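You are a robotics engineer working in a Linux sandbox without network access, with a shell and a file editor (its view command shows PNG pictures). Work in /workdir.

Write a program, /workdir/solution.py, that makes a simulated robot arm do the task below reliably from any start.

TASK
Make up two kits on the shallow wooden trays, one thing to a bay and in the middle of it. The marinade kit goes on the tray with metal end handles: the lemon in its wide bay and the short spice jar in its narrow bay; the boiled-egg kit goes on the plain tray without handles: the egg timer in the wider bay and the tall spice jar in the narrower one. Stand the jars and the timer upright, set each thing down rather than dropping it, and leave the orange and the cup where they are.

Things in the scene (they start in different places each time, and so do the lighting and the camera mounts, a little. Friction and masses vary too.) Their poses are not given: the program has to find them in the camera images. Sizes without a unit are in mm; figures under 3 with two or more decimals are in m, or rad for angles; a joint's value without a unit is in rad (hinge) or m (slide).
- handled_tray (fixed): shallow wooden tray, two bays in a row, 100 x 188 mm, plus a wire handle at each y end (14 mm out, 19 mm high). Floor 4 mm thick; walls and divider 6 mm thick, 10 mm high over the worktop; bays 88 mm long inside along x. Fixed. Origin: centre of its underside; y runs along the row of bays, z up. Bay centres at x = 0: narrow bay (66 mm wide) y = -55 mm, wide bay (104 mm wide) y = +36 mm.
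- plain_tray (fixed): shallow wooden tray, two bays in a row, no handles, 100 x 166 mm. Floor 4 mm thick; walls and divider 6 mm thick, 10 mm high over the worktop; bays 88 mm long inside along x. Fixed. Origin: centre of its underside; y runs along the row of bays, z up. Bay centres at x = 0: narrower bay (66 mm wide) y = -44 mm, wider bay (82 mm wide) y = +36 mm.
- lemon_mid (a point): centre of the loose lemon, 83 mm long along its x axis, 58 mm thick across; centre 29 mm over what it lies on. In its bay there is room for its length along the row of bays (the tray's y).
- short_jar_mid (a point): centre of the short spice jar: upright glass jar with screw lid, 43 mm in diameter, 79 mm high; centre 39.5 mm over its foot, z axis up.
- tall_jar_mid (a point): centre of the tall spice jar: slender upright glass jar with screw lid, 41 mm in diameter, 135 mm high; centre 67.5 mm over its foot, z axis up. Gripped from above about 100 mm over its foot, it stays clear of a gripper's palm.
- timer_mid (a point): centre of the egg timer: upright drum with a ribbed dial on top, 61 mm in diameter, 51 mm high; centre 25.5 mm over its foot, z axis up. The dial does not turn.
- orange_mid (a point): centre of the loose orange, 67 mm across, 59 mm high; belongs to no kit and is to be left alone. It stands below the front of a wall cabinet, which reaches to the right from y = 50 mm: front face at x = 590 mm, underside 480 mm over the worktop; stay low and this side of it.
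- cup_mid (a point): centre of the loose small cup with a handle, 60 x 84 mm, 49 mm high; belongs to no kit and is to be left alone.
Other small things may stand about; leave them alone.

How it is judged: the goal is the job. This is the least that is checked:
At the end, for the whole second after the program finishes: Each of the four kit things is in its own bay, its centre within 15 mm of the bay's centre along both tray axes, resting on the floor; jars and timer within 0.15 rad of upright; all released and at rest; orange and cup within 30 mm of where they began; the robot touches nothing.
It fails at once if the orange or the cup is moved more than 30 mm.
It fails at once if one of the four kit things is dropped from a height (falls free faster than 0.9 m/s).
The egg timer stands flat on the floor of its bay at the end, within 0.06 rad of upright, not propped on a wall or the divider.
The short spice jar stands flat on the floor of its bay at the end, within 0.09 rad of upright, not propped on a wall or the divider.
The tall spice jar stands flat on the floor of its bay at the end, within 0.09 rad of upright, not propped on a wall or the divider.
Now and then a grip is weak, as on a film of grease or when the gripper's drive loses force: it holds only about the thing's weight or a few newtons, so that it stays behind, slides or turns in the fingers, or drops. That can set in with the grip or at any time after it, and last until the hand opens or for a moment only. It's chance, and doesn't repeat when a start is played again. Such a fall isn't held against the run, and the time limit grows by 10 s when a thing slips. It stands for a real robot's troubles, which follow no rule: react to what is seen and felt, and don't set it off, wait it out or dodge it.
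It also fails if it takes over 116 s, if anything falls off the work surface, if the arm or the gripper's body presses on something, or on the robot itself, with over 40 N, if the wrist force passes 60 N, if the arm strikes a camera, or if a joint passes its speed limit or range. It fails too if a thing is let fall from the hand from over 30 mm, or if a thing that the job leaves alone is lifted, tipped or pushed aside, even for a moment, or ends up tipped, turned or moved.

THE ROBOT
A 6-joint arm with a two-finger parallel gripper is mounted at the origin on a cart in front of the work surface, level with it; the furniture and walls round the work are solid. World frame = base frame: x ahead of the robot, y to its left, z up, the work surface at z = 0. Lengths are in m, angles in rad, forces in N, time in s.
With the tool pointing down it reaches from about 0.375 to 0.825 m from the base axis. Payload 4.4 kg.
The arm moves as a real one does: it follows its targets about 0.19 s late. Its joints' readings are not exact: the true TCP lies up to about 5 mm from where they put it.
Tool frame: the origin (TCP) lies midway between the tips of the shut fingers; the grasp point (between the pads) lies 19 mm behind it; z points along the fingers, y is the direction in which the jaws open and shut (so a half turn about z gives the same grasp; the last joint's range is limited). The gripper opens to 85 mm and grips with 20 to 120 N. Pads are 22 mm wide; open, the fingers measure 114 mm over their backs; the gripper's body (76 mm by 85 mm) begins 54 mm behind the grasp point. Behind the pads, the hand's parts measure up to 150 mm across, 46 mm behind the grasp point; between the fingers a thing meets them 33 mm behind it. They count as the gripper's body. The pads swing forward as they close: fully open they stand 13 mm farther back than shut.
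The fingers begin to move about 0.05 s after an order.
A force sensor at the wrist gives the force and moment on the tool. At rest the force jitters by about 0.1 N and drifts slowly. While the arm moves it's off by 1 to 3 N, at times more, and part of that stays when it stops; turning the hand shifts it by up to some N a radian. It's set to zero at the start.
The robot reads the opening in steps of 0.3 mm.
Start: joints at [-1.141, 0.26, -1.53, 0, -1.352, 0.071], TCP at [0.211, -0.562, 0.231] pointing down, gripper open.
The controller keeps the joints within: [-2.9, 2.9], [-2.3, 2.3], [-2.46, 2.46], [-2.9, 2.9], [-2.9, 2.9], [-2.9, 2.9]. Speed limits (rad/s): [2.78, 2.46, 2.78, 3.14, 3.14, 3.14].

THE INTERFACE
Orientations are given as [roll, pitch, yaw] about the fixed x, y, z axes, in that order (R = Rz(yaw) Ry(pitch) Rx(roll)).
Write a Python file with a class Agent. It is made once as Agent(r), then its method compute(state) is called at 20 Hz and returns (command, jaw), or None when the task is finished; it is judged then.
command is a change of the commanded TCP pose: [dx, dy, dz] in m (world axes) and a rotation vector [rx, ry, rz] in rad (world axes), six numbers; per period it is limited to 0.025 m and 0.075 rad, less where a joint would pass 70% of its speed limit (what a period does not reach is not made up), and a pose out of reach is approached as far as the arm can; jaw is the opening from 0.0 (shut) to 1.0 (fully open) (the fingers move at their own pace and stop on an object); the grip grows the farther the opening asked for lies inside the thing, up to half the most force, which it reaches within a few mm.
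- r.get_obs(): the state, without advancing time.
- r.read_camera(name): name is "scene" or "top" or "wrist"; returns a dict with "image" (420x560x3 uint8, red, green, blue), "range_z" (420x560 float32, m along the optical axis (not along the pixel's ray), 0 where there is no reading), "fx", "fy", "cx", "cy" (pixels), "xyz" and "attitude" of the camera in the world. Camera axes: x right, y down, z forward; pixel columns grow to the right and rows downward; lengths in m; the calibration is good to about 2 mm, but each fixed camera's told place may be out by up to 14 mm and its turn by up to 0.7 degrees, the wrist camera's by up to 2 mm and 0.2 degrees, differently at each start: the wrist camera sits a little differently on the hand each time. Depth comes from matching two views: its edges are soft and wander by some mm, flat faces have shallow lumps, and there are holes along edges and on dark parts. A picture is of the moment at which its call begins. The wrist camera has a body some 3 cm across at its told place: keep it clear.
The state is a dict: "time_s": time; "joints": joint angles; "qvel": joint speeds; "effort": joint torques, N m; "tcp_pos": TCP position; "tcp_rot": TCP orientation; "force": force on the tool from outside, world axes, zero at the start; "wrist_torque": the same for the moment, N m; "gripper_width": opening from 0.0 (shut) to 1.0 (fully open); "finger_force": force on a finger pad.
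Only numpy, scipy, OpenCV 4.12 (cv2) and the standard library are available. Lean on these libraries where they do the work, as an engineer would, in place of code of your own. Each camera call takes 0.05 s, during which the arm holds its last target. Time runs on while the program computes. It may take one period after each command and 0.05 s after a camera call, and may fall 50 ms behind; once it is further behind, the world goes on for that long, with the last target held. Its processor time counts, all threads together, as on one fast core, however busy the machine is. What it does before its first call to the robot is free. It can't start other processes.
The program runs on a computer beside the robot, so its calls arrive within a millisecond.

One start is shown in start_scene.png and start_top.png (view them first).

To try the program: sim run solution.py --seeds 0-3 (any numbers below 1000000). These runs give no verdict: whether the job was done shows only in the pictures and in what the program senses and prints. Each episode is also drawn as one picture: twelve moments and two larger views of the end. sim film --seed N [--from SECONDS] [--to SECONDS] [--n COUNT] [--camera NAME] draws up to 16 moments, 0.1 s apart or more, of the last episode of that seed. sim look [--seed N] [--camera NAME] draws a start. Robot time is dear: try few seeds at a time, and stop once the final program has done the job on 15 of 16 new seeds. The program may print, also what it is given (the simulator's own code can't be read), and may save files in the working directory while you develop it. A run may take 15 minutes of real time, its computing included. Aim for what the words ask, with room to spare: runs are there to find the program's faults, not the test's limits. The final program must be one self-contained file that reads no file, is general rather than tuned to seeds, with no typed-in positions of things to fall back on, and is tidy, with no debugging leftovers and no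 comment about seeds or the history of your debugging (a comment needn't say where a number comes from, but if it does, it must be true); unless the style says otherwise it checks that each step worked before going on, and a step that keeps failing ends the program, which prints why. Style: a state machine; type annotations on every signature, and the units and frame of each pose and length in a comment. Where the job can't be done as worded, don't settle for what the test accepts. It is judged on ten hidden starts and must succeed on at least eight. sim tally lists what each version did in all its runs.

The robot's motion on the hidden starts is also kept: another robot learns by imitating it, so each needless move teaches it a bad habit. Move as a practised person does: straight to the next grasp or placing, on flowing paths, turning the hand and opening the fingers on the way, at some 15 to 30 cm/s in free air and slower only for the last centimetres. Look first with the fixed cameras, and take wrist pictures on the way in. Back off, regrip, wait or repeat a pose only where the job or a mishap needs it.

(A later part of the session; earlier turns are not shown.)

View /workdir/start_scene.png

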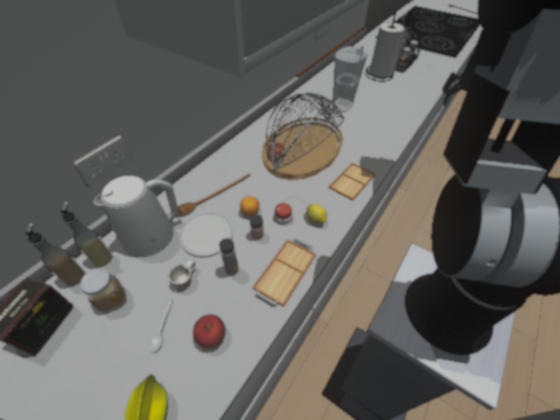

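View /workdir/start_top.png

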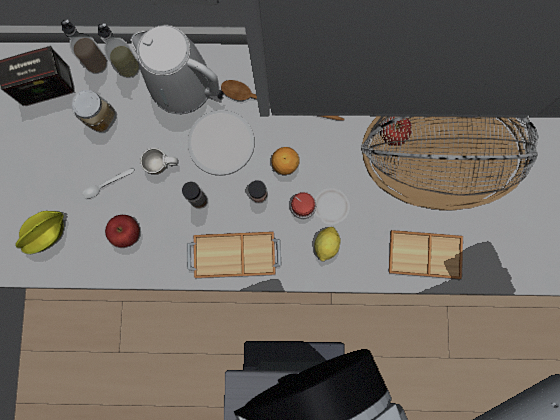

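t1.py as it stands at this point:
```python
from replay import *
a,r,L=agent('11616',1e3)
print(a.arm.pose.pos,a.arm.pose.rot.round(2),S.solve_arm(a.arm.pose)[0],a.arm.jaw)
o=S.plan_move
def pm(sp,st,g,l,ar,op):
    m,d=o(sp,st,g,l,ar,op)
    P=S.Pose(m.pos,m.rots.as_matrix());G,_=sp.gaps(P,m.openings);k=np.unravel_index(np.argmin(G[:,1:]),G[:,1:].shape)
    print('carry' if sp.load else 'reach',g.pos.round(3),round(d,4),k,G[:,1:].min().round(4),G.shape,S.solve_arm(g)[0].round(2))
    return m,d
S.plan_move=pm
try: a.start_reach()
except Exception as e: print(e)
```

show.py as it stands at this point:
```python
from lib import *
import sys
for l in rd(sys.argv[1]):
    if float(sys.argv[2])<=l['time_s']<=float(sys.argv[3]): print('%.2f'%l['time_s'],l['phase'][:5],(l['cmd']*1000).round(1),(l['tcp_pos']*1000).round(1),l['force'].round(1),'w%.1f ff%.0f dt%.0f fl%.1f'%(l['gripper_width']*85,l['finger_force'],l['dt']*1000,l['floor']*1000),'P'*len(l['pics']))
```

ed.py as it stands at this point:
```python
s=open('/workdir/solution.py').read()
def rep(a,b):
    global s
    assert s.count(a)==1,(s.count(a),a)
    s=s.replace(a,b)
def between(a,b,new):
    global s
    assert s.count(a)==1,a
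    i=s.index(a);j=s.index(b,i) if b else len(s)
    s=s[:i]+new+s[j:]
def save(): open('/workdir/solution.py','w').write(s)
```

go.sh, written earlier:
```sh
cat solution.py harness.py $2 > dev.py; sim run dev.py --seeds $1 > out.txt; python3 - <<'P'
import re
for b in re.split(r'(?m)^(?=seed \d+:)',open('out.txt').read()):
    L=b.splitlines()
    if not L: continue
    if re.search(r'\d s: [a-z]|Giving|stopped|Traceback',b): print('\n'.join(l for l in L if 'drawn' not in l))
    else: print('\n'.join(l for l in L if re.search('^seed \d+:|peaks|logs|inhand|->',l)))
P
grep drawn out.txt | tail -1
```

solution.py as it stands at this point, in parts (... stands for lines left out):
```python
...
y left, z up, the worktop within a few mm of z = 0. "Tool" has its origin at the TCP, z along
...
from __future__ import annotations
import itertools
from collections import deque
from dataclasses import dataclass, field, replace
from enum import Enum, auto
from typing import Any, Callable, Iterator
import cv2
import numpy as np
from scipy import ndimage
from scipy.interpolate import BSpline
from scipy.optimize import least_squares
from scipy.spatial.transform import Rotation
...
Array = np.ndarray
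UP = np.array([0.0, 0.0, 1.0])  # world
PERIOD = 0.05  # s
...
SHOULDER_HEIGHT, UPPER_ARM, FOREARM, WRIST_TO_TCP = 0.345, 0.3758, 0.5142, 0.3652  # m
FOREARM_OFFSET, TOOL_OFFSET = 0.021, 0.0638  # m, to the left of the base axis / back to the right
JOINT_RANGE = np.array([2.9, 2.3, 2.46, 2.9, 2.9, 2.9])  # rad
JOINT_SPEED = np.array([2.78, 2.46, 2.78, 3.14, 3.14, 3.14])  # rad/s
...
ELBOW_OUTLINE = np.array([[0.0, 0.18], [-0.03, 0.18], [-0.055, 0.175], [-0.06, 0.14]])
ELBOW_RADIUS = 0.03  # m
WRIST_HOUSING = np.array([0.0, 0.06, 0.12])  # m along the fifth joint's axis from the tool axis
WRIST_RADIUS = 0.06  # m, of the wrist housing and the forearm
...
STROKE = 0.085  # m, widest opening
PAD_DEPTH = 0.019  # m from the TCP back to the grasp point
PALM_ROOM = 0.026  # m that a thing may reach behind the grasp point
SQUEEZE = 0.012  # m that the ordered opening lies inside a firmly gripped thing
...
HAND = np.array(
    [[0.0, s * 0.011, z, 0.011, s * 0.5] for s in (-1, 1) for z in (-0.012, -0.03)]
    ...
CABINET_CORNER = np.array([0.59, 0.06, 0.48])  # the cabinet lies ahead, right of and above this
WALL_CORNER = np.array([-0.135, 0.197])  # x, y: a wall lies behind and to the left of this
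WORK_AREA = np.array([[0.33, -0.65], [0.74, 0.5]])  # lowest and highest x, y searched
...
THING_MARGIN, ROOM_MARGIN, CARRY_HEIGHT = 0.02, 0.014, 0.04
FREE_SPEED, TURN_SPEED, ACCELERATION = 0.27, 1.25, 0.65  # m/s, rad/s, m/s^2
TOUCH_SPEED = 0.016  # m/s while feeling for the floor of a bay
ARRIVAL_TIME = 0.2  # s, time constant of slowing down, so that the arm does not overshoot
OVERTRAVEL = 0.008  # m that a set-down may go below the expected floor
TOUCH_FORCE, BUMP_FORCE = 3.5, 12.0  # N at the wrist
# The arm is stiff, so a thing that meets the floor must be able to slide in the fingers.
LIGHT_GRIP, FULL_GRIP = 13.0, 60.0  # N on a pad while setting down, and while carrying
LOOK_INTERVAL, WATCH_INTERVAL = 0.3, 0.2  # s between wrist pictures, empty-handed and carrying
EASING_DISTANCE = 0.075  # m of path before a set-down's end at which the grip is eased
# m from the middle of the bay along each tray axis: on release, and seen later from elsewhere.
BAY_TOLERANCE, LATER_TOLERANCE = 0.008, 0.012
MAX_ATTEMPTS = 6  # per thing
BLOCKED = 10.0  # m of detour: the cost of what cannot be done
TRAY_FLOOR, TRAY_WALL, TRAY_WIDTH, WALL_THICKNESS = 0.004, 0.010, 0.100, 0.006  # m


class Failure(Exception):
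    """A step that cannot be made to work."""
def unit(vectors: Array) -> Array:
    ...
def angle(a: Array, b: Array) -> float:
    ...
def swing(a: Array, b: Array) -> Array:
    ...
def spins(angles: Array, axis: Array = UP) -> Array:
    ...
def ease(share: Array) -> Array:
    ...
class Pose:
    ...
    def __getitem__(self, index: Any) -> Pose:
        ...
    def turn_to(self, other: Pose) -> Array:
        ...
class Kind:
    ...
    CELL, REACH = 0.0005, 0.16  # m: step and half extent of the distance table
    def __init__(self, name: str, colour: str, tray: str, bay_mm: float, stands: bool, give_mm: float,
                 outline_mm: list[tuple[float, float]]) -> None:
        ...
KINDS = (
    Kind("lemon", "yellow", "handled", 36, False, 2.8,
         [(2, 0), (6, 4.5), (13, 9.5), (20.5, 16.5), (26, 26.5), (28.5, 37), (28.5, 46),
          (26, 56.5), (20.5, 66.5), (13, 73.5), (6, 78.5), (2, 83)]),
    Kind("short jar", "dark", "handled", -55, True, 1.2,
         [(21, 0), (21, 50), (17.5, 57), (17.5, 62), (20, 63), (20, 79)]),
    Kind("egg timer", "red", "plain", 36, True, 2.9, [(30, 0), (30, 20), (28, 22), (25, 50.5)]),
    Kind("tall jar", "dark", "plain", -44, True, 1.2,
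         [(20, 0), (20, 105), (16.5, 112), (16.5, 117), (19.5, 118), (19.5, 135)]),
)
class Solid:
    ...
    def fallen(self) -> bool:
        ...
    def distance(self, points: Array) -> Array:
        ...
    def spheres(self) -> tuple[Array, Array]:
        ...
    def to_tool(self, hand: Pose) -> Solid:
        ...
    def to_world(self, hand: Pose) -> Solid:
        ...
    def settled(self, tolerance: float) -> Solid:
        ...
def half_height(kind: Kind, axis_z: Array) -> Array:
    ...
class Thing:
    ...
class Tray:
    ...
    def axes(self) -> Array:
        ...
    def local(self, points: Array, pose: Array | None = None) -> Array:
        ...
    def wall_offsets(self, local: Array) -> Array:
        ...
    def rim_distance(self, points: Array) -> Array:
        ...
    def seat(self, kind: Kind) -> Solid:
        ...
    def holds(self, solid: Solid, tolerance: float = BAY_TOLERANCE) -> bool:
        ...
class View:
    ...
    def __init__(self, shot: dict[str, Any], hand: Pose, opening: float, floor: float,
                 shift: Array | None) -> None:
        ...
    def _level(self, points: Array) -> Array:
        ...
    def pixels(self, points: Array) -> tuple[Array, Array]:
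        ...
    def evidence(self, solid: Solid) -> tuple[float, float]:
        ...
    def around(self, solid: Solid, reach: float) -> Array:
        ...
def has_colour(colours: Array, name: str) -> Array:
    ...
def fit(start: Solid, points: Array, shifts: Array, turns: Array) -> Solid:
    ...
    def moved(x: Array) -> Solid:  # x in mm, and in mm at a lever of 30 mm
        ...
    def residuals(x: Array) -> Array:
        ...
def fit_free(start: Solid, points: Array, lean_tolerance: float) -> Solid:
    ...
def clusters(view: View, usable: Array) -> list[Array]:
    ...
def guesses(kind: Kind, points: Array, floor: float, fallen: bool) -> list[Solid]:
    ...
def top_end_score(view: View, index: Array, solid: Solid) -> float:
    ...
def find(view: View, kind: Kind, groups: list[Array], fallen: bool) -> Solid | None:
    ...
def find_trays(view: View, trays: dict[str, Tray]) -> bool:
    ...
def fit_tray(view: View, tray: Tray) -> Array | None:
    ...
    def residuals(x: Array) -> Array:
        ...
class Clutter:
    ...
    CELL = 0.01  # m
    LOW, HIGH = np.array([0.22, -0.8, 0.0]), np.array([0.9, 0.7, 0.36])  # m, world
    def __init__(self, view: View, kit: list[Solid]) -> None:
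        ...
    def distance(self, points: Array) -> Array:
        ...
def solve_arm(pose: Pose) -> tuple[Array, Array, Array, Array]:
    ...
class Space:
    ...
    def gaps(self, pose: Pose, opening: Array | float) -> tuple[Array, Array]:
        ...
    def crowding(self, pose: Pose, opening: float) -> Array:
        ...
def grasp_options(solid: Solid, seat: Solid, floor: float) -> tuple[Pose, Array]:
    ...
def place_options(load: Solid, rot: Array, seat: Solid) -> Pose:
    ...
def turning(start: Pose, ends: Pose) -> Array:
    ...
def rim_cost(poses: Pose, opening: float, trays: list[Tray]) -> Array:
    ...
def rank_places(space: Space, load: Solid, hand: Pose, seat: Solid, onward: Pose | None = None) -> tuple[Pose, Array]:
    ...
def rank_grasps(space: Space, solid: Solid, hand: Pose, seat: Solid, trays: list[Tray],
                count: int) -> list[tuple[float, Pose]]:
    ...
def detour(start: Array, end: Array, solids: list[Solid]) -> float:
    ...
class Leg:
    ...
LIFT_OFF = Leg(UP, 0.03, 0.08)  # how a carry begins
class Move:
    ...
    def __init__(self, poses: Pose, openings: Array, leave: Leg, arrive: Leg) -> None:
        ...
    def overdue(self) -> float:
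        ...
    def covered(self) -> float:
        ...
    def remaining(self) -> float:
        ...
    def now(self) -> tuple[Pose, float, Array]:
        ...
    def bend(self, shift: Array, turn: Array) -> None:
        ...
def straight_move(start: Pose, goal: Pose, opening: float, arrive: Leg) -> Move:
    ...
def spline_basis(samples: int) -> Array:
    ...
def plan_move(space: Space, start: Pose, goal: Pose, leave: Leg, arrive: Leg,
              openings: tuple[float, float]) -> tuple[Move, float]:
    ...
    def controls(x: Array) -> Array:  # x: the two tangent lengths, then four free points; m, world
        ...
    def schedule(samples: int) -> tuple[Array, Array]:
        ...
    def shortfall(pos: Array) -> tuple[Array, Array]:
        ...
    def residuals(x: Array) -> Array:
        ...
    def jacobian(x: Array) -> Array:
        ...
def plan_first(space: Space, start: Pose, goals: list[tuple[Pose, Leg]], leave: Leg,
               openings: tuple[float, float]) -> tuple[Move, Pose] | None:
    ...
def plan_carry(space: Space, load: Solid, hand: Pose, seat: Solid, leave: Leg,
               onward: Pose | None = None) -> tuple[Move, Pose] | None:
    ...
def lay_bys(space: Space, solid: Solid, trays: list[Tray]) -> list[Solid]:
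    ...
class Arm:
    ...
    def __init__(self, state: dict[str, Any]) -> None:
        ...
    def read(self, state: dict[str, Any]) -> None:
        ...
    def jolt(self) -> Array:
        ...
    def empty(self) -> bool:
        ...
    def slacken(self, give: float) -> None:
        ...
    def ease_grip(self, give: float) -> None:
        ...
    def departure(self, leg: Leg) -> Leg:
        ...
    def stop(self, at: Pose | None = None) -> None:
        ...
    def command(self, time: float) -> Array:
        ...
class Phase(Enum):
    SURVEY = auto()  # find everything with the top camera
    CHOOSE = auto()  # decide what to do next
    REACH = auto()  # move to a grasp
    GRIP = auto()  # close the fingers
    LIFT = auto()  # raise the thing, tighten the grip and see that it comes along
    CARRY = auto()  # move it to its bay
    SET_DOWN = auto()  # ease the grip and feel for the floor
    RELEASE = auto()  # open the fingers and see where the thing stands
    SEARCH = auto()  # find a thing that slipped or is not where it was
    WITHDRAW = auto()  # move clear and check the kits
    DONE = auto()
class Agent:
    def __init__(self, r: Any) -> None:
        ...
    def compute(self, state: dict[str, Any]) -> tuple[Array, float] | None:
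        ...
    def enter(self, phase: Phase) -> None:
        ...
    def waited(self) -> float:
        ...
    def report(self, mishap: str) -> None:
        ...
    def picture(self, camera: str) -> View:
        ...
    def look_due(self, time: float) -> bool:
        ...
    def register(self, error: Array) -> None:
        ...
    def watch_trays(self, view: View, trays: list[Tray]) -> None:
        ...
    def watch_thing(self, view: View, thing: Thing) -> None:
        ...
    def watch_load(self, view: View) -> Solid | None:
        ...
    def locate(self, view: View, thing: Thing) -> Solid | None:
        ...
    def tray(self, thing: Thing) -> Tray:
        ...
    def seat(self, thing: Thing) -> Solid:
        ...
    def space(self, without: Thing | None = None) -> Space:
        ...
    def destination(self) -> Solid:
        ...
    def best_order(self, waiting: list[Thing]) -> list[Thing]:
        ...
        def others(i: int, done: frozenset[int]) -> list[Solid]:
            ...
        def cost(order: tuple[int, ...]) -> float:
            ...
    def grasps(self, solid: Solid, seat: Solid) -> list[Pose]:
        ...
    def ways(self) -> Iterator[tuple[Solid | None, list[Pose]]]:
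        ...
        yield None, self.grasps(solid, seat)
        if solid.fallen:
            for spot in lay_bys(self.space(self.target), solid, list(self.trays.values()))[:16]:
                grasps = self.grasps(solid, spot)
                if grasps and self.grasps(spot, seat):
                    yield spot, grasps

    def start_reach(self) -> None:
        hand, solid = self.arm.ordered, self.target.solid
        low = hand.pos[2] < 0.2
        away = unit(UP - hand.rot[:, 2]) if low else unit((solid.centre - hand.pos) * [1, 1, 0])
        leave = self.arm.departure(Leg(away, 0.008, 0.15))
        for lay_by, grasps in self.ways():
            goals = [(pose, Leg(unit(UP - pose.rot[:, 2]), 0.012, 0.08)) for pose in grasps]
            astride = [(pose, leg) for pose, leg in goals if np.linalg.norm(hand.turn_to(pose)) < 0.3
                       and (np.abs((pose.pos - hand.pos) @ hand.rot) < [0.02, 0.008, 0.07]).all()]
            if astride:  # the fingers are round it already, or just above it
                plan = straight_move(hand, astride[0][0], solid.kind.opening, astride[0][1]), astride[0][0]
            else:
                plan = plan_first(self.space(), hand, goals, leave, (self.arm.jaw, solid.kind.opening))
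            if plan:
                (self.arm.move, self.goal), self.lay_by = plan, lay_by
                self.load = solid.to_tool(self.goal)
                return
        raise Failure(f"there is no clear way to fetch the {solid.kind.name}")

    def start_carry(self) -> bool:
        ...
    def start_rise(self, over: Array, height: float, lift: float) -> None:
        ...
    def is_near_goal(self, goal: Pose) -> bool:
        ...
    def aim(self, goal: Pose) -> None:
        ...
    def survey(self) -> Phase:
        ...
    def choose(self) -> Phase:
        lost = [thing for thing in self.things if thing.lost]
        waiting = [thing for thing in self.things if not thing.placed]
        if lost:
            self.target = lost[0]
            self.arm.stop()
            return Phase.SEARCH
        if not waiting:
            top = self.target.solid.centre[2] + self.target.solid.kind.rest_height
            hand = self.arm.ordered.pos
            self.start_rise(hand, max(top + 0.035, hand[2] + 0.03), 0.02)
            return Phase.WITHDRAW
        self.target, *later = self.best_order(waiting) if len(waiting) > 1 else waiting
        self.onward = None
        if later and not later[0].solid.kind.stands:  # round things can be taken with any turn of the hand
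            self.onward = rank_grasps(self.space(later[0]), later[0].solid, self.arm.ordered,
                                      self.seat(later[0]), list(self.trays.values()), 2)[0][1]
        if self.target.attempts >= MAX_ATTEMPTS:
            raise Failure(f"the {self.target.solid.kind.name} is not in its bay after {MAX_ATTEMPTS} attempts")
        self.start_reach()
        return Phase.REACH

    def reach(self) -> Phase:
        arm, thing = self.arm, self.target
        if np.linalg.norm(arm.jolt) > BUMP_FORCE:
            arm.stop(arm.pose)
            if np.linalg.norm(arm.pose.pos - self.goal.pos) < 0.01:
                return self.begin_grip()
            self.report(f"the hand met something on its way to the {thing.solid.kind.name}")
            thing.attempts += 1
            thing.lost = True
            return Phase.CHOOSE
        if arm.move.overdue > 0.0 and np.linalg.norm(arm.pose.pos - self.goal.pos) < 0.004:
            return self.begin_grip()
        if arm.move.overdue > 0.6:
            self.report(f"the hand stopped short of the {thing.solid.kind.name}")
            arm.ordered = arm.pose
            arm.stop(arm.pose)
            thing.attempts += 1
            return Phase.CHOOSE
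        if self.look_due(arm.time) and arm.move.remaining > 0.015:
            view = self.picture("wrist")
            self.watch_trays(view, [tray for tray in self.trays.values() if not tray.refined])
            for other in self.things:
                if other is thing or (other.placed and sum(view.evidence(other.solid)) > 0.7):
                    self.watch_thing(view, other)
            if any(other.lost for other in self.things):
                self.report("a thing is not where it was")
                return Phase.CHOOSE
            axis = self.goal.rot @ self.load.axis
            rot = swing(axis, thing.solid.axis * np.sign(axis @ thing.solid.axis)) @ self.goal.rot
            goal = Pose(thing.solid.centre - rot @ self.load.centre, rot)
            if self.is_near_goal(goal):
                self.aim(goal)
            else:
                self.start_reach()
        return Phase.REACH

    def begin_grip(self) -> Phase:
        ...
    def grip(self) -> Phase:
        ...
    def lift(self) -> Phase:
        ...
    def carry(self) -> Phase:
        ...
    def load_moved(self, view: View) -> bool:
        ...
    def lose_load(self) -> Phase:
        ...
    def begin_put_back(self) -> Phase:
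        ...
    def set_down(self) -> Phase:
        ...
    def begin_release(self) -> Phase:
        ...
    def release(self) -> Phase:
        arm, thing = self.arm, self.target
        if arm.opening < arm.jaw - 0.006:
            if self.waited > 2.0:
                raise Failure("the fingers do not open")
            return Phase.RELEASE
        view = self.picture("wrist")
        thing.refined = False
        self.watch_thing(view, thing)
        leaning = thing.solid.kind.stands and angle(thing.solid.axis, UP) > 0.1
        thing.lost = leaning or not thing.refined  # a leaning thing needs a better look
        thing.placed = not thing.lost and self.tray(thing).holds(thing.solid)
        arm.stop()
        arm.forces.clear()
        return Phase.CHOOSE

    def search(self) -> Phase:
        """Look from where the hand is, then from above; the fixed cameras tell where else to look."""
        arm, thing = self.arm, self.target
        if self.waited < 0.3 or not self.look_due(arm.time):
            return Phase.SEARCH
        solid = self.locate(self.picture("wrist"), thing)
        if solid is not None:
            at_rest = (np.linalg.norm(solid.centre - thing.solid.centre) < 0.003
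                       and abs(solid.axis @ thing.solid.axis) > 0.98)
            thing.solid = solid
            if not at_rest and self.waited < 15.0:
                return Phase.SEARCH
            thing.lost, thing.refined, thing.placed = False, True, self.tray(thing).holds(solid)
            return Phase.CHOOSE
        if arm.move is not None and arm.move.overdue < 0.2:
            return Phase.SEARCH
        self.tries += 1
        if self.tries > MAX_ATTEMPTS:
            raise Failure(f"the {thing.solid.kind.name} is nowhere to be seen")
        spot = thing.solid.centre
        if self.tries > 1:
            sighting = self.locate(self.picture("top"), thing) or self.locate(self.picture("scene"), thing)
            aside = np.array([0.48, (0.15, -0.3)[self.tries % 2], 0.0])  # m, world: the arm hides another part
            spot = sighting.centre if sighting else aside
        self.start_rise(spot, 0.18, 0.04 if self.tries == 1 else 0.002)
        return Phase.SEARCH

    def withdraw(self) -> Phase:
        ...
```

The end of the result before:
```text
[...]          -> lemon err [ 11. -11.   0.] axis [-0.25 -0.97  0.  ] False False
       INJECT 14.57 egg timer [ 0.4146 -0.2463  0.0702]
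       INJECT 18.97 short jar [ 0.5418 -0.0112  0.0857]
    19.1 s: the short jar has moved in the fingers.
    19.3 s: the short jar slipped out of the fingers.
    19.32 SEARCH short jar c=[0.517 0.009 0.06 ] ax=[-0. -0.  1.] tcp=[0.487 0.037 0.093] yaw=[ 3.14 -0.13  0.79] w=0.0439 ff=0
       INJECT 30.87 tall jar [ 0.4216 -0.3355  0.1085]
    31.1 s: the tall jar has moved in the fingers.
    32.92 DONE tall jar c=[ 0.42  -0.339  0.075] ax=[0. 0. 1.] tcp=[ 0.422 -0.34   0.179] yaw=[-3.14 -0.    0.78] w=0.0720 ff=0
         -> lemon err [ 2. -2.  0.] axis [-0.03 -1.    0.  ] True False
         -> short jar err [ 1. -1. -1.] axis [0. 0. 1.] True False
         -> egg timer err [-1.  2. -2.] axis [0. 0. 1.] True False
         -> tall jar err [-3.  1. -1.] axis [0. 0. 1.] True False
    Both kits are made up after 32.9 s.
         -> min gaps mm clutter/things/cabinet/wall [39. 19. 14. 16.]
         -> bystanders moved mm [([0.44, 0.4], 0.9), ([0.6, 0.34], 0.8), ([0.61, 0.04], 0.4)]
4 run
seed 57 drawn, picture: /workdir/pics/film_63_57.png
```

```bash
cd /workdir && grep -E "^seed [0-9]+:|logs/" out.txt; T=$(grep -A3 "^seed 53:" out.txt | grep -o "[0-9]\{6\}.pkl"); sed -i "s/agent('[0-9.pkl]*',1e3)/agent('$T',1e3)/" t1.py; echo "diag(a)" >> t1.py; python3 t1.py;  T=$(grep -A3 "^seed 56:" out.txt | grep -o "[0-9]\{6\}.pkl"); python3 show.py $T 13.3 14.6
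```

```text
seed 53: ran (13.79 s, 0.59 s of it while the program computed)
    /workdir/logs/1799224539283774059.pkl
seed 55: ran (51.68 s, 1.07 s of it while the program computed)
    /workdir/logs/1799224539579517370.pkl
seed 56: ran (39.43 s, 0.73 s of it while the program computed)
    /workdir/logs/1799224539538474459.pkl
seed 57: ran (34.37 s, 0.62 s of it while the program computed)
    /workdir/logs/1799224539611821688.pkl
[ 0.4047 -0.2416  0.0204] [[ 0.12 -0.99  0.  ]
 [-0.99 -0.12 -0.  ]
 [ 0.   -0.   -1.  ]] [-0.446   0.1941 -2.0691 -0.002  -0.8757  1.0014] 0.085
reach [ 0.419 -0.211  0.028] 0.0029 (np.int64(5), np.int64(0)) -0.003 (130, 39) [-0.38  0.18 -2.07  0.   -0.9   0.37]
reach [ 0.42  -0.213  0.029] 0.0029 (np.int64(5), np.int64(0)) -0.0031 (130, 39) [-0.34  0.08 -2.19 -0.07 -0.76  0.45]
reach [ 0.417 -0.21   0.029] 0.0029 (np.int64(5), np.int64(0)) -0.003 (130, 39) [-0.41  0.27 -1.95  0.05 -1.03  0.31]
reach [ 0.419 -0.211  0.028] 1.0 (np.int64(91), np.int64(35)) -0.0241 (130, 39) [-0.38  0.18 -2.07  0.   -0.9  -2.77]
[ 0.4187 -0.2112  0.0449] [-0.735   0.6781 -0.    ]
0 z [ 0. -0. -1.] x [-0.74  0.68 -0.  ] q [-0.38  0.18 -2.07  0.   -0.9  -2.77] h 0.028 worst 36 0.013 turn 2.25 rim 0.00 place 0.06 33 0.039
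1 z [-0.09  0.08 -0.99] x [-0.73  0.67  0.12] q [-0.41  0.27 -1.95  0.05 -1.03 -2.83] h 0.028 worst 36 0.007 turn 2.25 rim 0.00 place 0.06 33 0.048
2 z [ 0.09 -0.08 -0.99] x [-0.73  0.67 -0.12] q [-0.34  0.08 -2.19 -0.07 -0.76 -2.69] h 0.028 worst 36 0.021 turn 2.25 rim 0.00 place 0.07 33 0.030
3 z [-0.  0. -1.] x [ 0.74 -0.68 -0.  ] q [-0.38  0.18 -2.07  0.   -0.9   0.37] h 0.028 worst 33 0.039 turn 0.06 rim 0.00 place 0.06 33 0.039
4 z [ 0.09 -0.08 -0.99] x [ 0.73 -0.67  0.12] q [-0.34  0.08 -2.19 -0.07 -0.76  0.45] h 0.028 worst 33 0.027 turn 0.06 rim 0.00 place 0.07 33 0.030
5 z [-0.09  0.08 -0.99] x [ 0.73 -0.67 -0.12] q [-0.41  0.27 -1.95  0.05 -1.03  0.31] h 0.028 worst 20 0.068 turn 0.07 rim 0.00 place 0.06 33 0.048
13.34 GRIP [422.7 -78.7  14.5] [423.7 -79.9  17.2] [-4.8 -0.3 -0.7] w85.1 ff0 dt1 fl1.4 
13.39 GRIP [422.7 -78.7  14.5] [423.2 -79.7  16.4] [-4.8 -0.2 -0.6] w85.1 ff0 dt1 fl1.4 
13.44 GRIP [422.7 -78.7  14.5] [422.8 -79.5  15.8] [-4.7 -0.5 -0.1] w79.4 ff0 dt1 fl1.4 
13.49 GRIP [422.7 -78.7  14.5] [422.6 -79.4  15.4] [-4.8 -0.5 -0.2] w72.9 ff0 dt1 fl1.4 
13.54 GRIP [422.7 -78.7  14.5] [422.5 -79.3  15.2] [-4.8 -0.4 -0.1] w66.0 ff0 dt1 fl1.4 
13.59 GRIP [422.7 -78.7  14.5] [422.6 -79.3  15.1] [-4.9 -0.3 -0.2] w59.7 ff0 dt1 fl1.4 
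13.64 GRIP [422.7 -78.7  14.5] [422.7 -79.3  15.1] [-4.7 -0.5 -0.1] w59.1 ff0 dt1 fl1.4 
13.69 GRIP [422.7 -78.7  14.5] [422.7 -79.3  15.1] [-4.6 -0.7  0.1] w58.2 ff0 dt1 fl1.4 
13.74 GRIP [422.7 -78.7  14.5] [422.8 -79.3  15.1] [-4.7 -1.5  0.7] w57.3 ff1 dt1 fl1.4 
13.79 GRIP [422.7 -78.7  14.5] [422.8 -79.3  15.1] [-5.  -1.6  5.1] w56.7 ff4 dt1 fl1.4 
13.84 LIFT [422.7 -78.7  15.8] [422.8 -79.3  15.2] [-7.  -0.3 16.4] w56.1 ff12 dt44 fl1.4 
13.89 LIFT [422.7 -78.7  17.8] [422.9 -79.3  15.2] [-10.3   1.9  31.3] w55.5 ff24 dt1 fl1.4 
13.94 LIFT [422.7 -78.7  21.5] [422.9 -79.3  15.2] [-10.4   2.   31.5] w55.5 ff24 dt2 fl1.4 
13.99 LIFT [422.7 -78.7  25.5] [422.9 -79.3  15.2] [-10.3   2.   31.5] w55.5 ff24 dt1 fl1.4 
14.04 LIFT [422.7 -78.7  29.5] [422.7 -79.3  15.1] [-5.9  0.  -1.6] w55.2 ff0 dt0 fl1.4 
14.09 LIFT [422.7 -78.7  33.5] [422.9 -79.3  15.5] [-4.2 -1.2 -1.2] w54.9 ff0 dt0 fl1.4 
14.14 LIFT [422.7 -78.7  37.5] [421.3 -79.1  16.6] [-4.3 -0.5 -1.2] w54.9 ff0 dt2 fl1.4 
14.19 LIFT [422.7 -78.7  41.5] [419.4 -79.   18.9] [-4.6 -1.  -0.3] w54.9 ff0 dt1 fl1.4 
14.24 LIFT [422.7 -78.6  45. ] [418.5 -78.9  22.4] [-4.9 -0.6 -1. ] w54.9 ff0 dt1 fl1.4 
14.29 SEARC [422.7 -78.6  56.7] [418.3 -78.9  26.7] [-4.9 -0.4 -0.7] w54.9 ff0 dt2 fl1.4 
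14.34 SEARC [422.7 -78.6  56.7] [418.3 -78.9  31.5] [-5.  -0.7 -0.7] w54.9 ff0 dt2 fl1.4 
14.39 SEARC [422.7 -78.6  56.7] [417.9 -78.9  36.7] [-5.2 -0.3 -0.7] w60.9 ff0 dt1 fl1.4 
14.44 SEARC [422.7 -78.6  56.7] [418.1 -78.9  42.7] [-5.  -0.2  0.1] w67.8 ff0 dt1 fl1.4 
14.49 SEARC [422.7 -78.6  56.7] [420.  -79.   48.9] [-5.   0.1  0.3] w74.6 ff0 dt1 fl1.4 
14.54 SEARC [422.7 -78.6  56.7] [422.7 -79.3  54.3] [-4.2 -0.2  0.1] w81.2 ff0 dt1 fl1.4 
14.59 SEARC [422.7 -78.6  56.7] [424.8 -79.5  58. ] [-3.9 -0.   0.3] w84.8 ff0 dt1 fl1.4
```

```bash
cd /workdir && python3 - <<'E'
from ed import *
rep("""    def start_reach(self) -> None:
""",'''    def start_reach(self) -> bool:
        """Plan the way from here to a grasp of the target; False if there is none."""
''')
rep("""                self.load = solid.to_tool(self.goal)
                return
        raise Failure(f"there is no clear way to fetch the {solid.kind.name}")
""","""                self.load = solid.to_tool(self.goal)
                return True
        return False
""")
rep("""        self.start_reach()
        return Phase.REACH
""","""        if self.start_reach():
            return Phase.REACH
        self.report(f"no clear way to fetch the {self.target.solid.kind.name}")
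        self.target.attempts += 1
        self.target.lost = True
        self.start_rise(self.target.solid.centre, SEARCH_HEIGHT, 0.04)
        return Phase.SEARCH
""")
rep("""            else:
                self.start_reach()
""","""            elif not self.start_reach():
                return Phase.CHOOSE
""")
rep("self.start_rise(spot, 0.18,","self.start_rise(spot, SEARCH_HEIGHT,")
rep("""MAX_ATTEMPTS = 6""","""SEARCH_HEIGHT = 0.18  # m of the TCP over the worktop when looking for a lost thing
MAX_ATTEMPTS = 6""")
rep("""        leaning = thing.solid.kind.stands and angle(thing.solid.axis, UP) > 0.1
        thing.lost = leaning or not thing.refined  # a leaning thing needs a better look
        thing.placed = not thing.lost and self.tray(thing).holds(thing.solid)
""","""        thing.placed = thing.refined and self.tray(thing).holds(thing.solid)
        steady = thing.placed or angle(thing.solid.axis, UP) < 0.1  # else it may still roll or topple
        thing.lost = not (thing.refined and steady)
""")
save()
E
rm logs/*; sh go.sh 53,58,59 inj.py 2>/dev/null | grep -v -E "LIFT|REACH|RELEASE|logs|printed"
```

```text
seed 53: ran (30.11 s, 0.56 s of it while the program computed)
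  peaks (forces smoothed over 0.04 s; joint_speed as a share of its limit): {'wrist_N': 33.71, 'joint_speed': 0.4}
       INJECT 5.60 egg timer [0.4119 0.1523 0.0714]
    5.8 s: the egg timer has moved in the fingers.
       INJECT 10.88 lemon [ 0.4033 -0.2247  0.0686]
    11.0 s: the lemon has moved in the fingers.
         -> lemon err [13. 36.  8.] axis [-0.81  0.58 -0.  ] False False
       INJECT 21.26 tall jar [0.437  0.0898 0.1135]
    21.4 s: the tall jar has moved in the fingers.
       INJECT 27.01 short jar [ 0.4196 -0.3269  0.0824]
    27.2 s: the short jar has moved in the fingers.
    28.71 DONE short jar c=[ 0.418 -0.336  0.044] ax=[0. 0. 1.] tcp=[ 0.416 -0.332  0.12 ] yaw=[ 3.14  0.   -1.05] w=0.0741 ff=0
         -> lemon err [ 7. -4. -2.] axis [-0.16  0.99  0.  ] True False
         -> short jar err [ 2. -6. -1.] axis [0. 0. 1.] True False
         -> egg timer err [ 3. -2. -2.] axis [0. 0. 1.] True False
         -> tall jar err [ 3. -2.  0.] axis [0. 0. 1.] True False
    Both kits are made up after 28.7 s.
         -> min gaps mm clutter/things/cabinet/wall [49. 16. 12. 21.]
         -> bystanders moved mm [([0.46, 0.41], 1.0), ([0.61, 0.35], 1.2), ([0.64, 0.05], 0.4)]
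seed 58: ran (35.25 s, 0.55 s of it while the program computed)
  peaks (forces smoothed over 0.04 s; joint_speed as a share of its limit): {'wrist_N': 30.74, 'joint_speed': 0.5}
       INJECT 4.54 lemon [ 0.446  -0.0671  0.0637]
    5.0 s: the lemon slipped out of the fingers.
    4.99 SEARCH lemon c=[ 0.446 -0.078  0.068] ax=[-0.87 -0.49 -0.01] tcp=[ 0.446 -0.125  0.065] yaw=[ 3.13 -0.01  0.79] w=0.0445 ff=0
       INJECT 16.25 egg timer [0.4279 0.1767 0.0683]
    16.4 s: the egg timer has moved in the fingers.
       INJECT 20.10 tall jar [0.5379 0.2216 0.1045]
    20.4 s: the tall jar slipped out of the fingers.
    20.45 SEARCH tall jar c=[0.53  0.21  0.109] ax=[-0.01 -0.    1.  ] tcp=[0.501 0.179 0.144] yaw=[-3.14  0.   -1.83] w=0.0418 ff=0
       INJECT 31.85 short jar [ 0.4283 -0.3429  0.0849]
    31.9 s: the short jar has moved in the fingers.
    33.85 DONE short jar c=[ 0.426 -0.349  0.046] ax=[0. 0. 1.] tcp=[ 0.428 -0.353  0.122] yaw=[ 3.14 -0.   -1.83] w=0.0741 ff=0
         -> lemon err [ 0. -2. -4.] axis [0.11 0.99 0.  ] True False
         -> short jar err [-4.  2. -1.] axis [0. 0. 1.] True False
         -> egg timer err [-1.  1. -2.] axis [0. 0. 1.] True False
         -> tall jar err [ 0. -1. -1.] axis [0. 0. 1.] True False
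    Both kits are made up after 33.9 s.
         -> min gaps mm clutter/things/cabinet/wall [28. 17.  9. 22.]
         -> bystanders moved mm [([0.45, 0.4], 0.7), ([0.6, 0.32], 0.4), ([0.63, 0.01], 1.3)]
seed 59: ran (34.13 s, 0.53 s of it while the program computed)
  peaks (forces smoothed over 0.04 s; joint_speed as a share of its limit): {'wrist_N': 26.53, 'joint_speed': 0.47}
       INJECT 5.75 lemon [ 0.4193 -0.2319  0.0731]
    6.0 s: the lemon has moved in the fingers.
       INJECT 10.22 egg timer [0.5361 0.1013 0.0672]
    10.5 s: the egg timer slipped out of the fingers.
    10.52 SEARCH egg timer c=[0.525 0.11  0.067] ax=[-0.01 -0.    1.  ] tcp=[0.485 0.137 0.058] yaw=[-3.14 -0.   -1.05] w=0.0588 ff=0
       INJECT 19.53 tall jar [0.5414 0.2264 0.1053]
    19.9 s: the tall jar slipped out of the fingers.
    19.88 SEARCH tall jar c=[0.533 0.214 0.112] ax=[-0.01 -0.01  1.  ] tcp=[0.504 0.182 0.144] yaw=[-3.14 -0.   -0.52] w=0.0418 ff=0
       INJECT 30.78 short jar [ 0.4125 -0.3451  0.0806]
    31.0 s: the short jar has moved in the fingers.
    32.73 DONE short jar c=[ 0.41  -0.352  0.045] ax=[0. 0. 1.] tcp=[ 0.411 -0.352  0.122] yaw=[ 3.14 -0.   -0.52] w=0.0741 ff=0
         -> lemon err [-2.  2.  1.] axis [0.3  0.96 0.  ] True False
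         -> short jar err [ 0. -1. -1.] axis [0. 0. 1.] True False
         -> egg timer err [ 0. -2. -2.] axis [0. 0. 1.] True False
         -> tall jar err [ 0. -2. -1.] axis [0. 0. 1.] True False
    Both kits are made up after 32.7 s.
         -> min gaps mm clutter/things/cabinet/wall [34. 18. 12. 21.]
         -> bystanders moved mm [([0.45, 0.4], 0.5), ([0.62, 0.03], 0.7), ([0.63, 0.35], 1.1)]
3 run
seed 59 drawn, picture: /workdir/pics/film_66_59.png
Traceback (most recent call last):
  File "<stdin>", line 13, in <module>
  File "/workdir/ed.py", line 4, in rep
    assert s.count(a)==1,(s.count(a),a)
           ^^^^^^^^^^^^^
AssertionError: (2, '        self.start_reach()\n        return Phase.REACH\n')
```

```bash
cd /workdir && python3 - <<'E' && awk 'length>120' solution.py && rm logs/* && sh go.sh 53,60 inj.py 2>/dev/null | grep -v -E "LIFT|RELEASE|logs|printed"
from ed import *
rep("""    def start_reach(self) -> None:
""",'''    def start_reach(self) -> bool:
        """Plan the way from here to a grasp of the target; False if there is none."""
''')
rep("""                self.load = solid.to_tool(self.goal)
                return
        raise Failure(f"there is no clear way to fetch the {solid.kind.name}")
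""","""                self.load = solid.to_tool(self.goal)
                return True
        return False
""")
rep("""            else:
                self.start_reach()
""","""            elif not self.start_reach():
                return Phase.CHOOSE
""")
rep("""        self.start_reach()
        return Phase.REACH
""","""        if self.start_reach():
            return Phase.REACH
        self.report(f"no clear way to fetch the {self.target.solid.kind.name}")
        self.target.attempts += 1
        self.target.lost = True
        self.start_rise(self.target.solid.centre, SEARCH_HEIGHT, 0.04)
        return Phase.SEARCH
""")
rep("self.start_rise(spot, 0.18,","self.start_rise(spot, SEARCH_HEIGHT,")
rep("""MAX_ATTEMPTS = 6""","""SEARCH_HEIGHT = 0.18  # m of the TCP over the worktop when looking for a lost thing
MAX_ATTEMPTS = 6""")
rep("""        leaning = thing.solid.kind.stands and angle(thing.solid.axis, UP) > 0.1
        thing.lost = leaning or not thing.refined  # a leaning thing needs a better look
        thing.placed = not thing.lost and self.tray(thing).holds(thing.solid)
""","""        thing.placed = thing.refined and self.tray(thing).holds(thing.solid)
        steady = thing.placed or angle(thing.solid.axis, UP) < 0.1  # else it may still roll or topple
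        thing.lost = not (thing.refined and steady)
""")
save()
E
```

```text
seed 53: ran (31.63 s, 0.48 s of it while the program computed)
  peaks (forces smoothed over 0.04 s; joint_speed as a share of its limit): {'wrist_N': 33.71, 'joint_speed': 0.36}
    0.00 REACH egg timer c=[ 0.436 -0.083  0.025] ax=[0. 0. 1.] tcp=[ 0.211 -0.561  0.231] yaw=[ 3.14  0.   -1.21] w=0.0851 ff=0
       INJECT 5.60 egg timer [0.4119 0.1523 0.0714]
    5.8 s: the egg timer has moved in the fingers.
    6.10 REACH lemon c=[0.54  0.204 0.028] ax=[-1.   -0.02  0.  ] tcp=[0.411 0.183 0.024] yaw=[ 3.14  0.   -0.26] w=0.0806 ff=0
       INJECT 10.88 lemon [ 0.4032 -0.2243  0.0686]
    11.0 s: the lemon has moved in the fingers.
         -> lemon err [ 2. -1. -5.] axis [-0.13  0.99 -0.  ] False True
    12.22 SEARCH lemon c=[ 0.406 -0.242  0.029] ax=[-0.13  0.99 -0.  ] tcp=[ 0.405 -0.241  0.02 ] yaw=[-3.14 -0.   -1.44] w=0.0803 ff=0
    13.72 REACH lemon c=[ 0.43  -0.207  0.036] ax=[-0.9   0.44  0.  ] tcp=[ 0.407 -0.242  0.173] yaw=[-3.14 -0.01 -1.44] w=0.0851 ff=0
    18.27 REACH tall jar c=[ 0.539 -0.03   0.068] ax=[0. 0. 1.] tcp=[ 0.406 -0.242  0.02 ] yaw=[-3.14 -0.   -1.45] w=0.0791 ff=0
       INJECT 22.48 tall jar [0.4376 0.0892 0.1141]
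    22.6 s: the tall jar has moved in the fingers.
    23.33 REACH short jar c=[0.55  0.088 0.04 ] ax=[0. 0. 1.] tcp=[0.418 0.102 0.104] yaw=[ 3.14 -0.12 -0.79] w=0.0672 ff=0
       INJECT 28.38 short jar [ 0.4182 -0.3257  0.0813]
    28.6 s: the short jar has moved in the fingers.
    30.23 DONE short jar c=[ 0.417 -0.332  0.044] ax=[0. 0. 1.] tcp=[ 0.416 -0.331  0.119] yaw=[ 3.14  0.   -0.79] w=0.0741 ff=0
         -> lemon err [ 5.  0. -2.] axis [-0.07  1.    0.  ] True False
         -> short jar err [ 0. -2. -1.] axis [0. 0. 1.] True False
         -> egg timer err [ 3. -2. -2.] axis [0. 0. 1.] True False
         -> tall jar err [ 0.  1. -1.] axis [0. 0. 1.] True False
    Both kits are made up after 30.2 s.
         -> min gaps mm clutter/things/cabinet/wall [50. 17. 21. 19.]
         -> bystanders moved mm [([0.46, 0.41], 0.7), ([0.61, 0.35], 0.5), ([0.64, 0.05], 0.2)]
seed 60: ran (28.87 s, 0.78 s of it while the program computed)
  peaks (forces smoothed over 0.04 s; joint_speed as a share of its limit): {'wrist_N': 36.45, 'joint_speed': 0.32}
    /workdir/dev.py:1588: RuntimeWarning: Mean of empty slice.
      f=lambda v:(v.points[(np.linalg.norm(v.points[:,:2]-m[:2],axis=1)<.055)&(v.height>.028)&(v.height<.08)]).mean(0)
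    numpy/_core/_methods.py:136: RuntimeWarning: invalid value encountered in divide
      ret = um.true_divide(
    0.00 REACH short jar c=[ 0.544 -0.025  0.04 ] ax=[0. 0. 1.] tcp=[ 0.211 -0.561  0.231] yaw=[ 3.14  0.   -1.21] w=0.0851 ff=0
       INJECT 6.38 short jar [ 0.4454 -0.3058  0.0845]
    6.5 s: the short jar has moved in the fingers.
    7.03 REACH egg timer c=[ 0.427 -0.066  0.025] ax=[0. 0. 1.] tcp=[ 0.441 -0.336  0.048] yaw=[ 3.14  0.   -1.05] w=0.0702 ff=0
       INJECT 10.44 egg timer [ 0.4241 -0.0558  0.0639]
    10.8 s: the egg timer met something.
    10.9 s: the egg timer slipped out of the fingers.
    10.94 SEARCH egg timer c=[ 0.427 -0.031  0.073] ax=[-0.01  0.    1.  ] tcp=[0.424 0.057 0.064] yaw=[-3.13 -0.01 -1.04] w=0.0588 ff=0
    Giving up at 27.4 s: the egg timer is nowhere to be seen.
         -> min gaps mm clutter/things/cabinet/wall [31. 29.  8. 14.]
         -> bystanders moved mm [([0.45, 0.41], 0.5), ([0.61, 0.32], 1.0), ([0.64, 0.04], nan)]
2 run
seed 60 drawn, picture: /workdir/pics/film_68_60.png
```

View /workdir/pics/film_68_60.png

```bash
cd /workdir && T=$(grep -A8 "^seed 60:" out.txt | grep -o "[0-9]\{6\}.pkl"); python3 show.py $T 10.3 11.6
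```

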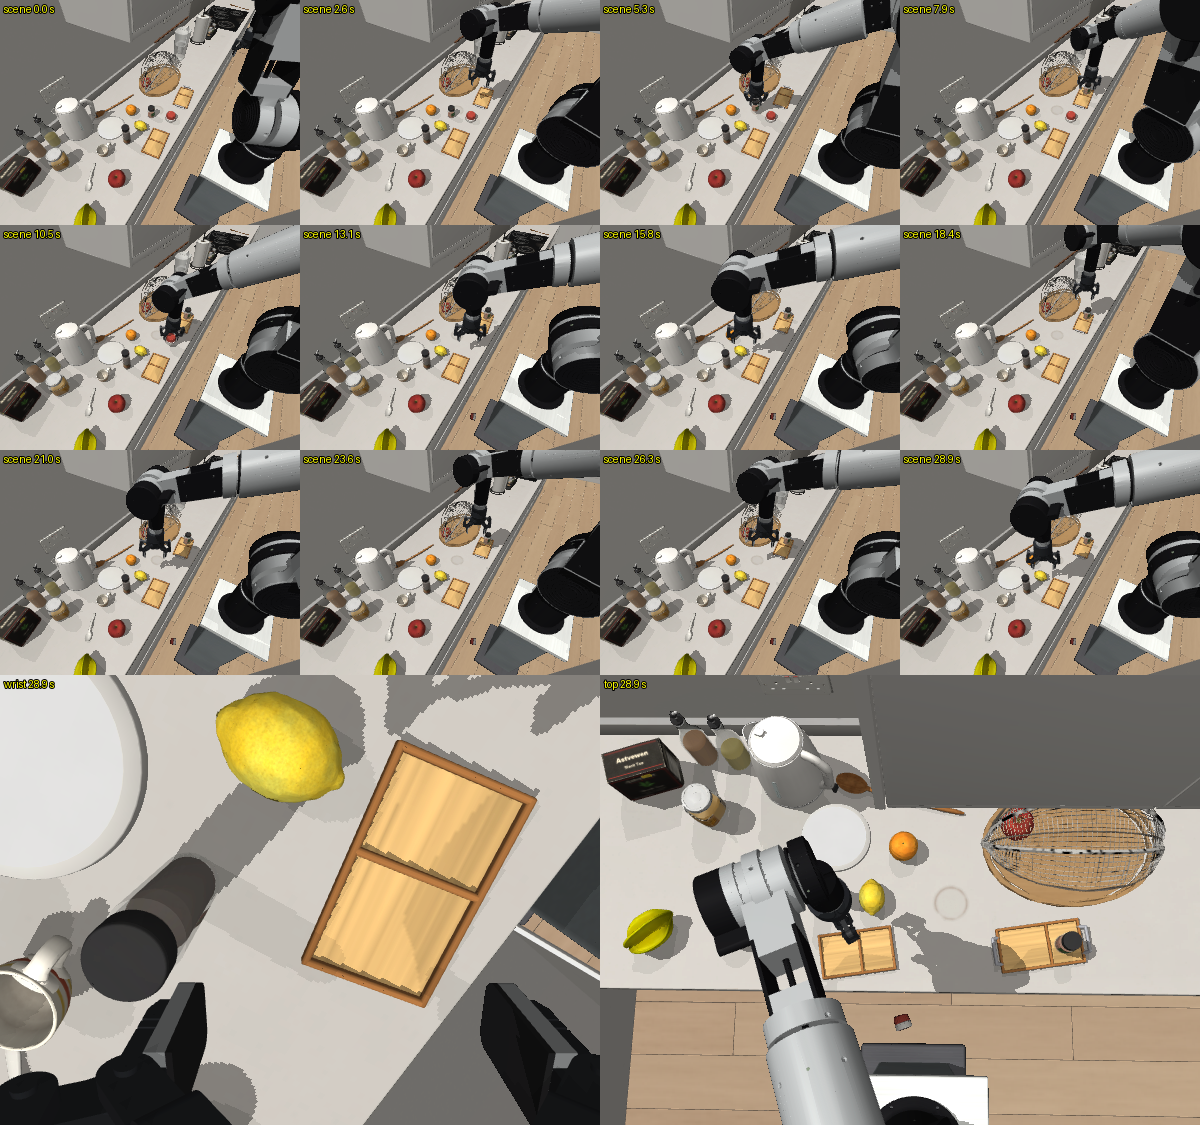

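```text
10.34 CARRY [423.4 -38.4  53.1] [422.2 -62.4  39.9] [-0.1  0.9 -0.3] w56.1 ff64 dt1 fl1.5 
10.39 CARRY [422.2 -21.6  55.4] [423.3 -60.   43.8] [ 0.3 -0.5 -0.8] w56.1 ff64 dt1 fl1.5 
10.44 CARRY [420.8  -1.8  57.1] [424.2 -55.9  47.3] [ 1.1 -0.8 -0.2] w56.1 ff64 dt16 fl1.5 P
10.54 CARRY [419.9  11.6  57.8] [426.  -40.8  53.6] [ 1.   0.  -0.4] w56.1 ff64 dt1 fl1.5 
10.59 CARRY [418.2  35.6  58.1] [427.4 -31.5  56.5] [ 0.8 -0.1  0.7] w59.7 ff0 dt19 fl1.5 P
10.69 CARRY [417.  52.  58.] [429.3  -9.3  61.6] [0.5 0.6 0.3] w59.7 ff0 dt1 fl1.5 
10.74 CARRY [415.6  72.2  57.2] [429.1   1.8  63. ] [0.  0.6 0.2] w59.7 ff0 dt1 fl1.5 
10.79 SET_D [415.8  71.3  56.3] [428.3  14.2  63.8] [-0.3 -4.7 22.8] w59.7 ff11 dt2 fl1.5 
10.84 SET_D [416.4  68.5  53.7] [427.3  28.7  64.5] [-2.7 -2.4 42.1] w60.0 ff21 dt37 fl1.4 P
10.94 SEARC [416.4  68.5  77.7] [424.2  56.6  64.5] [ 0.6  2.8 -0.7] w58.8 ff0 dt30 fl1.4 P
11.04 SEARC [416.4  68.5  94.5] [422.1  68.8  64. ] [0.6 1.6 0.3] w58.8 ff0 dt1 fl1.4 
11.09 SEARC [416.4  68.5  94.5] [421.7  69.8  63.8] [ 1.9  1.6 -0.5] w64.8 ff0 dt3 fl1.4 
11.14 SEARC [416.4  68.5  94.5] [417.4  68.6  64.8] [ 0.6  0.2 -1.6] w71.7 ff0 dt1 fl1.4 
11.19 SEARC [416.4  68.5  94.5] [411.6  67.   68.2] [-1.   0.6 -1.7] w78.2 ff0 dt2 fl1.4 
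11.24 SEARC [416.4  68.5  94.5] [409.8  66.5  73.9] [-0.8  0.9 -0.7] w84.2 ff0 dt1 fl1.4 
11.29 SEARC [416.4  68.5  94.5] [411.1  66.9  80.7] [ 0.1  1.  -0.4] w85.1 ff0 dt39 fl1.4 P
11.39 SEARC [416.4  68.5  94.5] [416.4  68.3  92.7] [1.  0.6 0.6] w85.1 ff0 dt1 fl1.4 
11.44 SEARC [416.4  68.5  94.5] [418.2  68.8  96. ] [0.8 0.8 0.6] w85.1 ff0 dt1 fl1.4 
11.49 SEARC [416.4  68.5  94.5] [418.7  68.9  97.3] [0.8 0.8 0.4] w85.1 ff0 dt1 fl1.4 
11.54 SEARC [416.4  68.5  94.5] [418.4  68.9  97.4] [0.6 0.7 0.3] w85.1 ff0 dt1 fl1.4 
11.59 SEARC [416.4  68.5  94.5] [418.   68.8  97.2] [0.5 1.  0.2] w85.1 ff0 dt58 fl1.4 P
```

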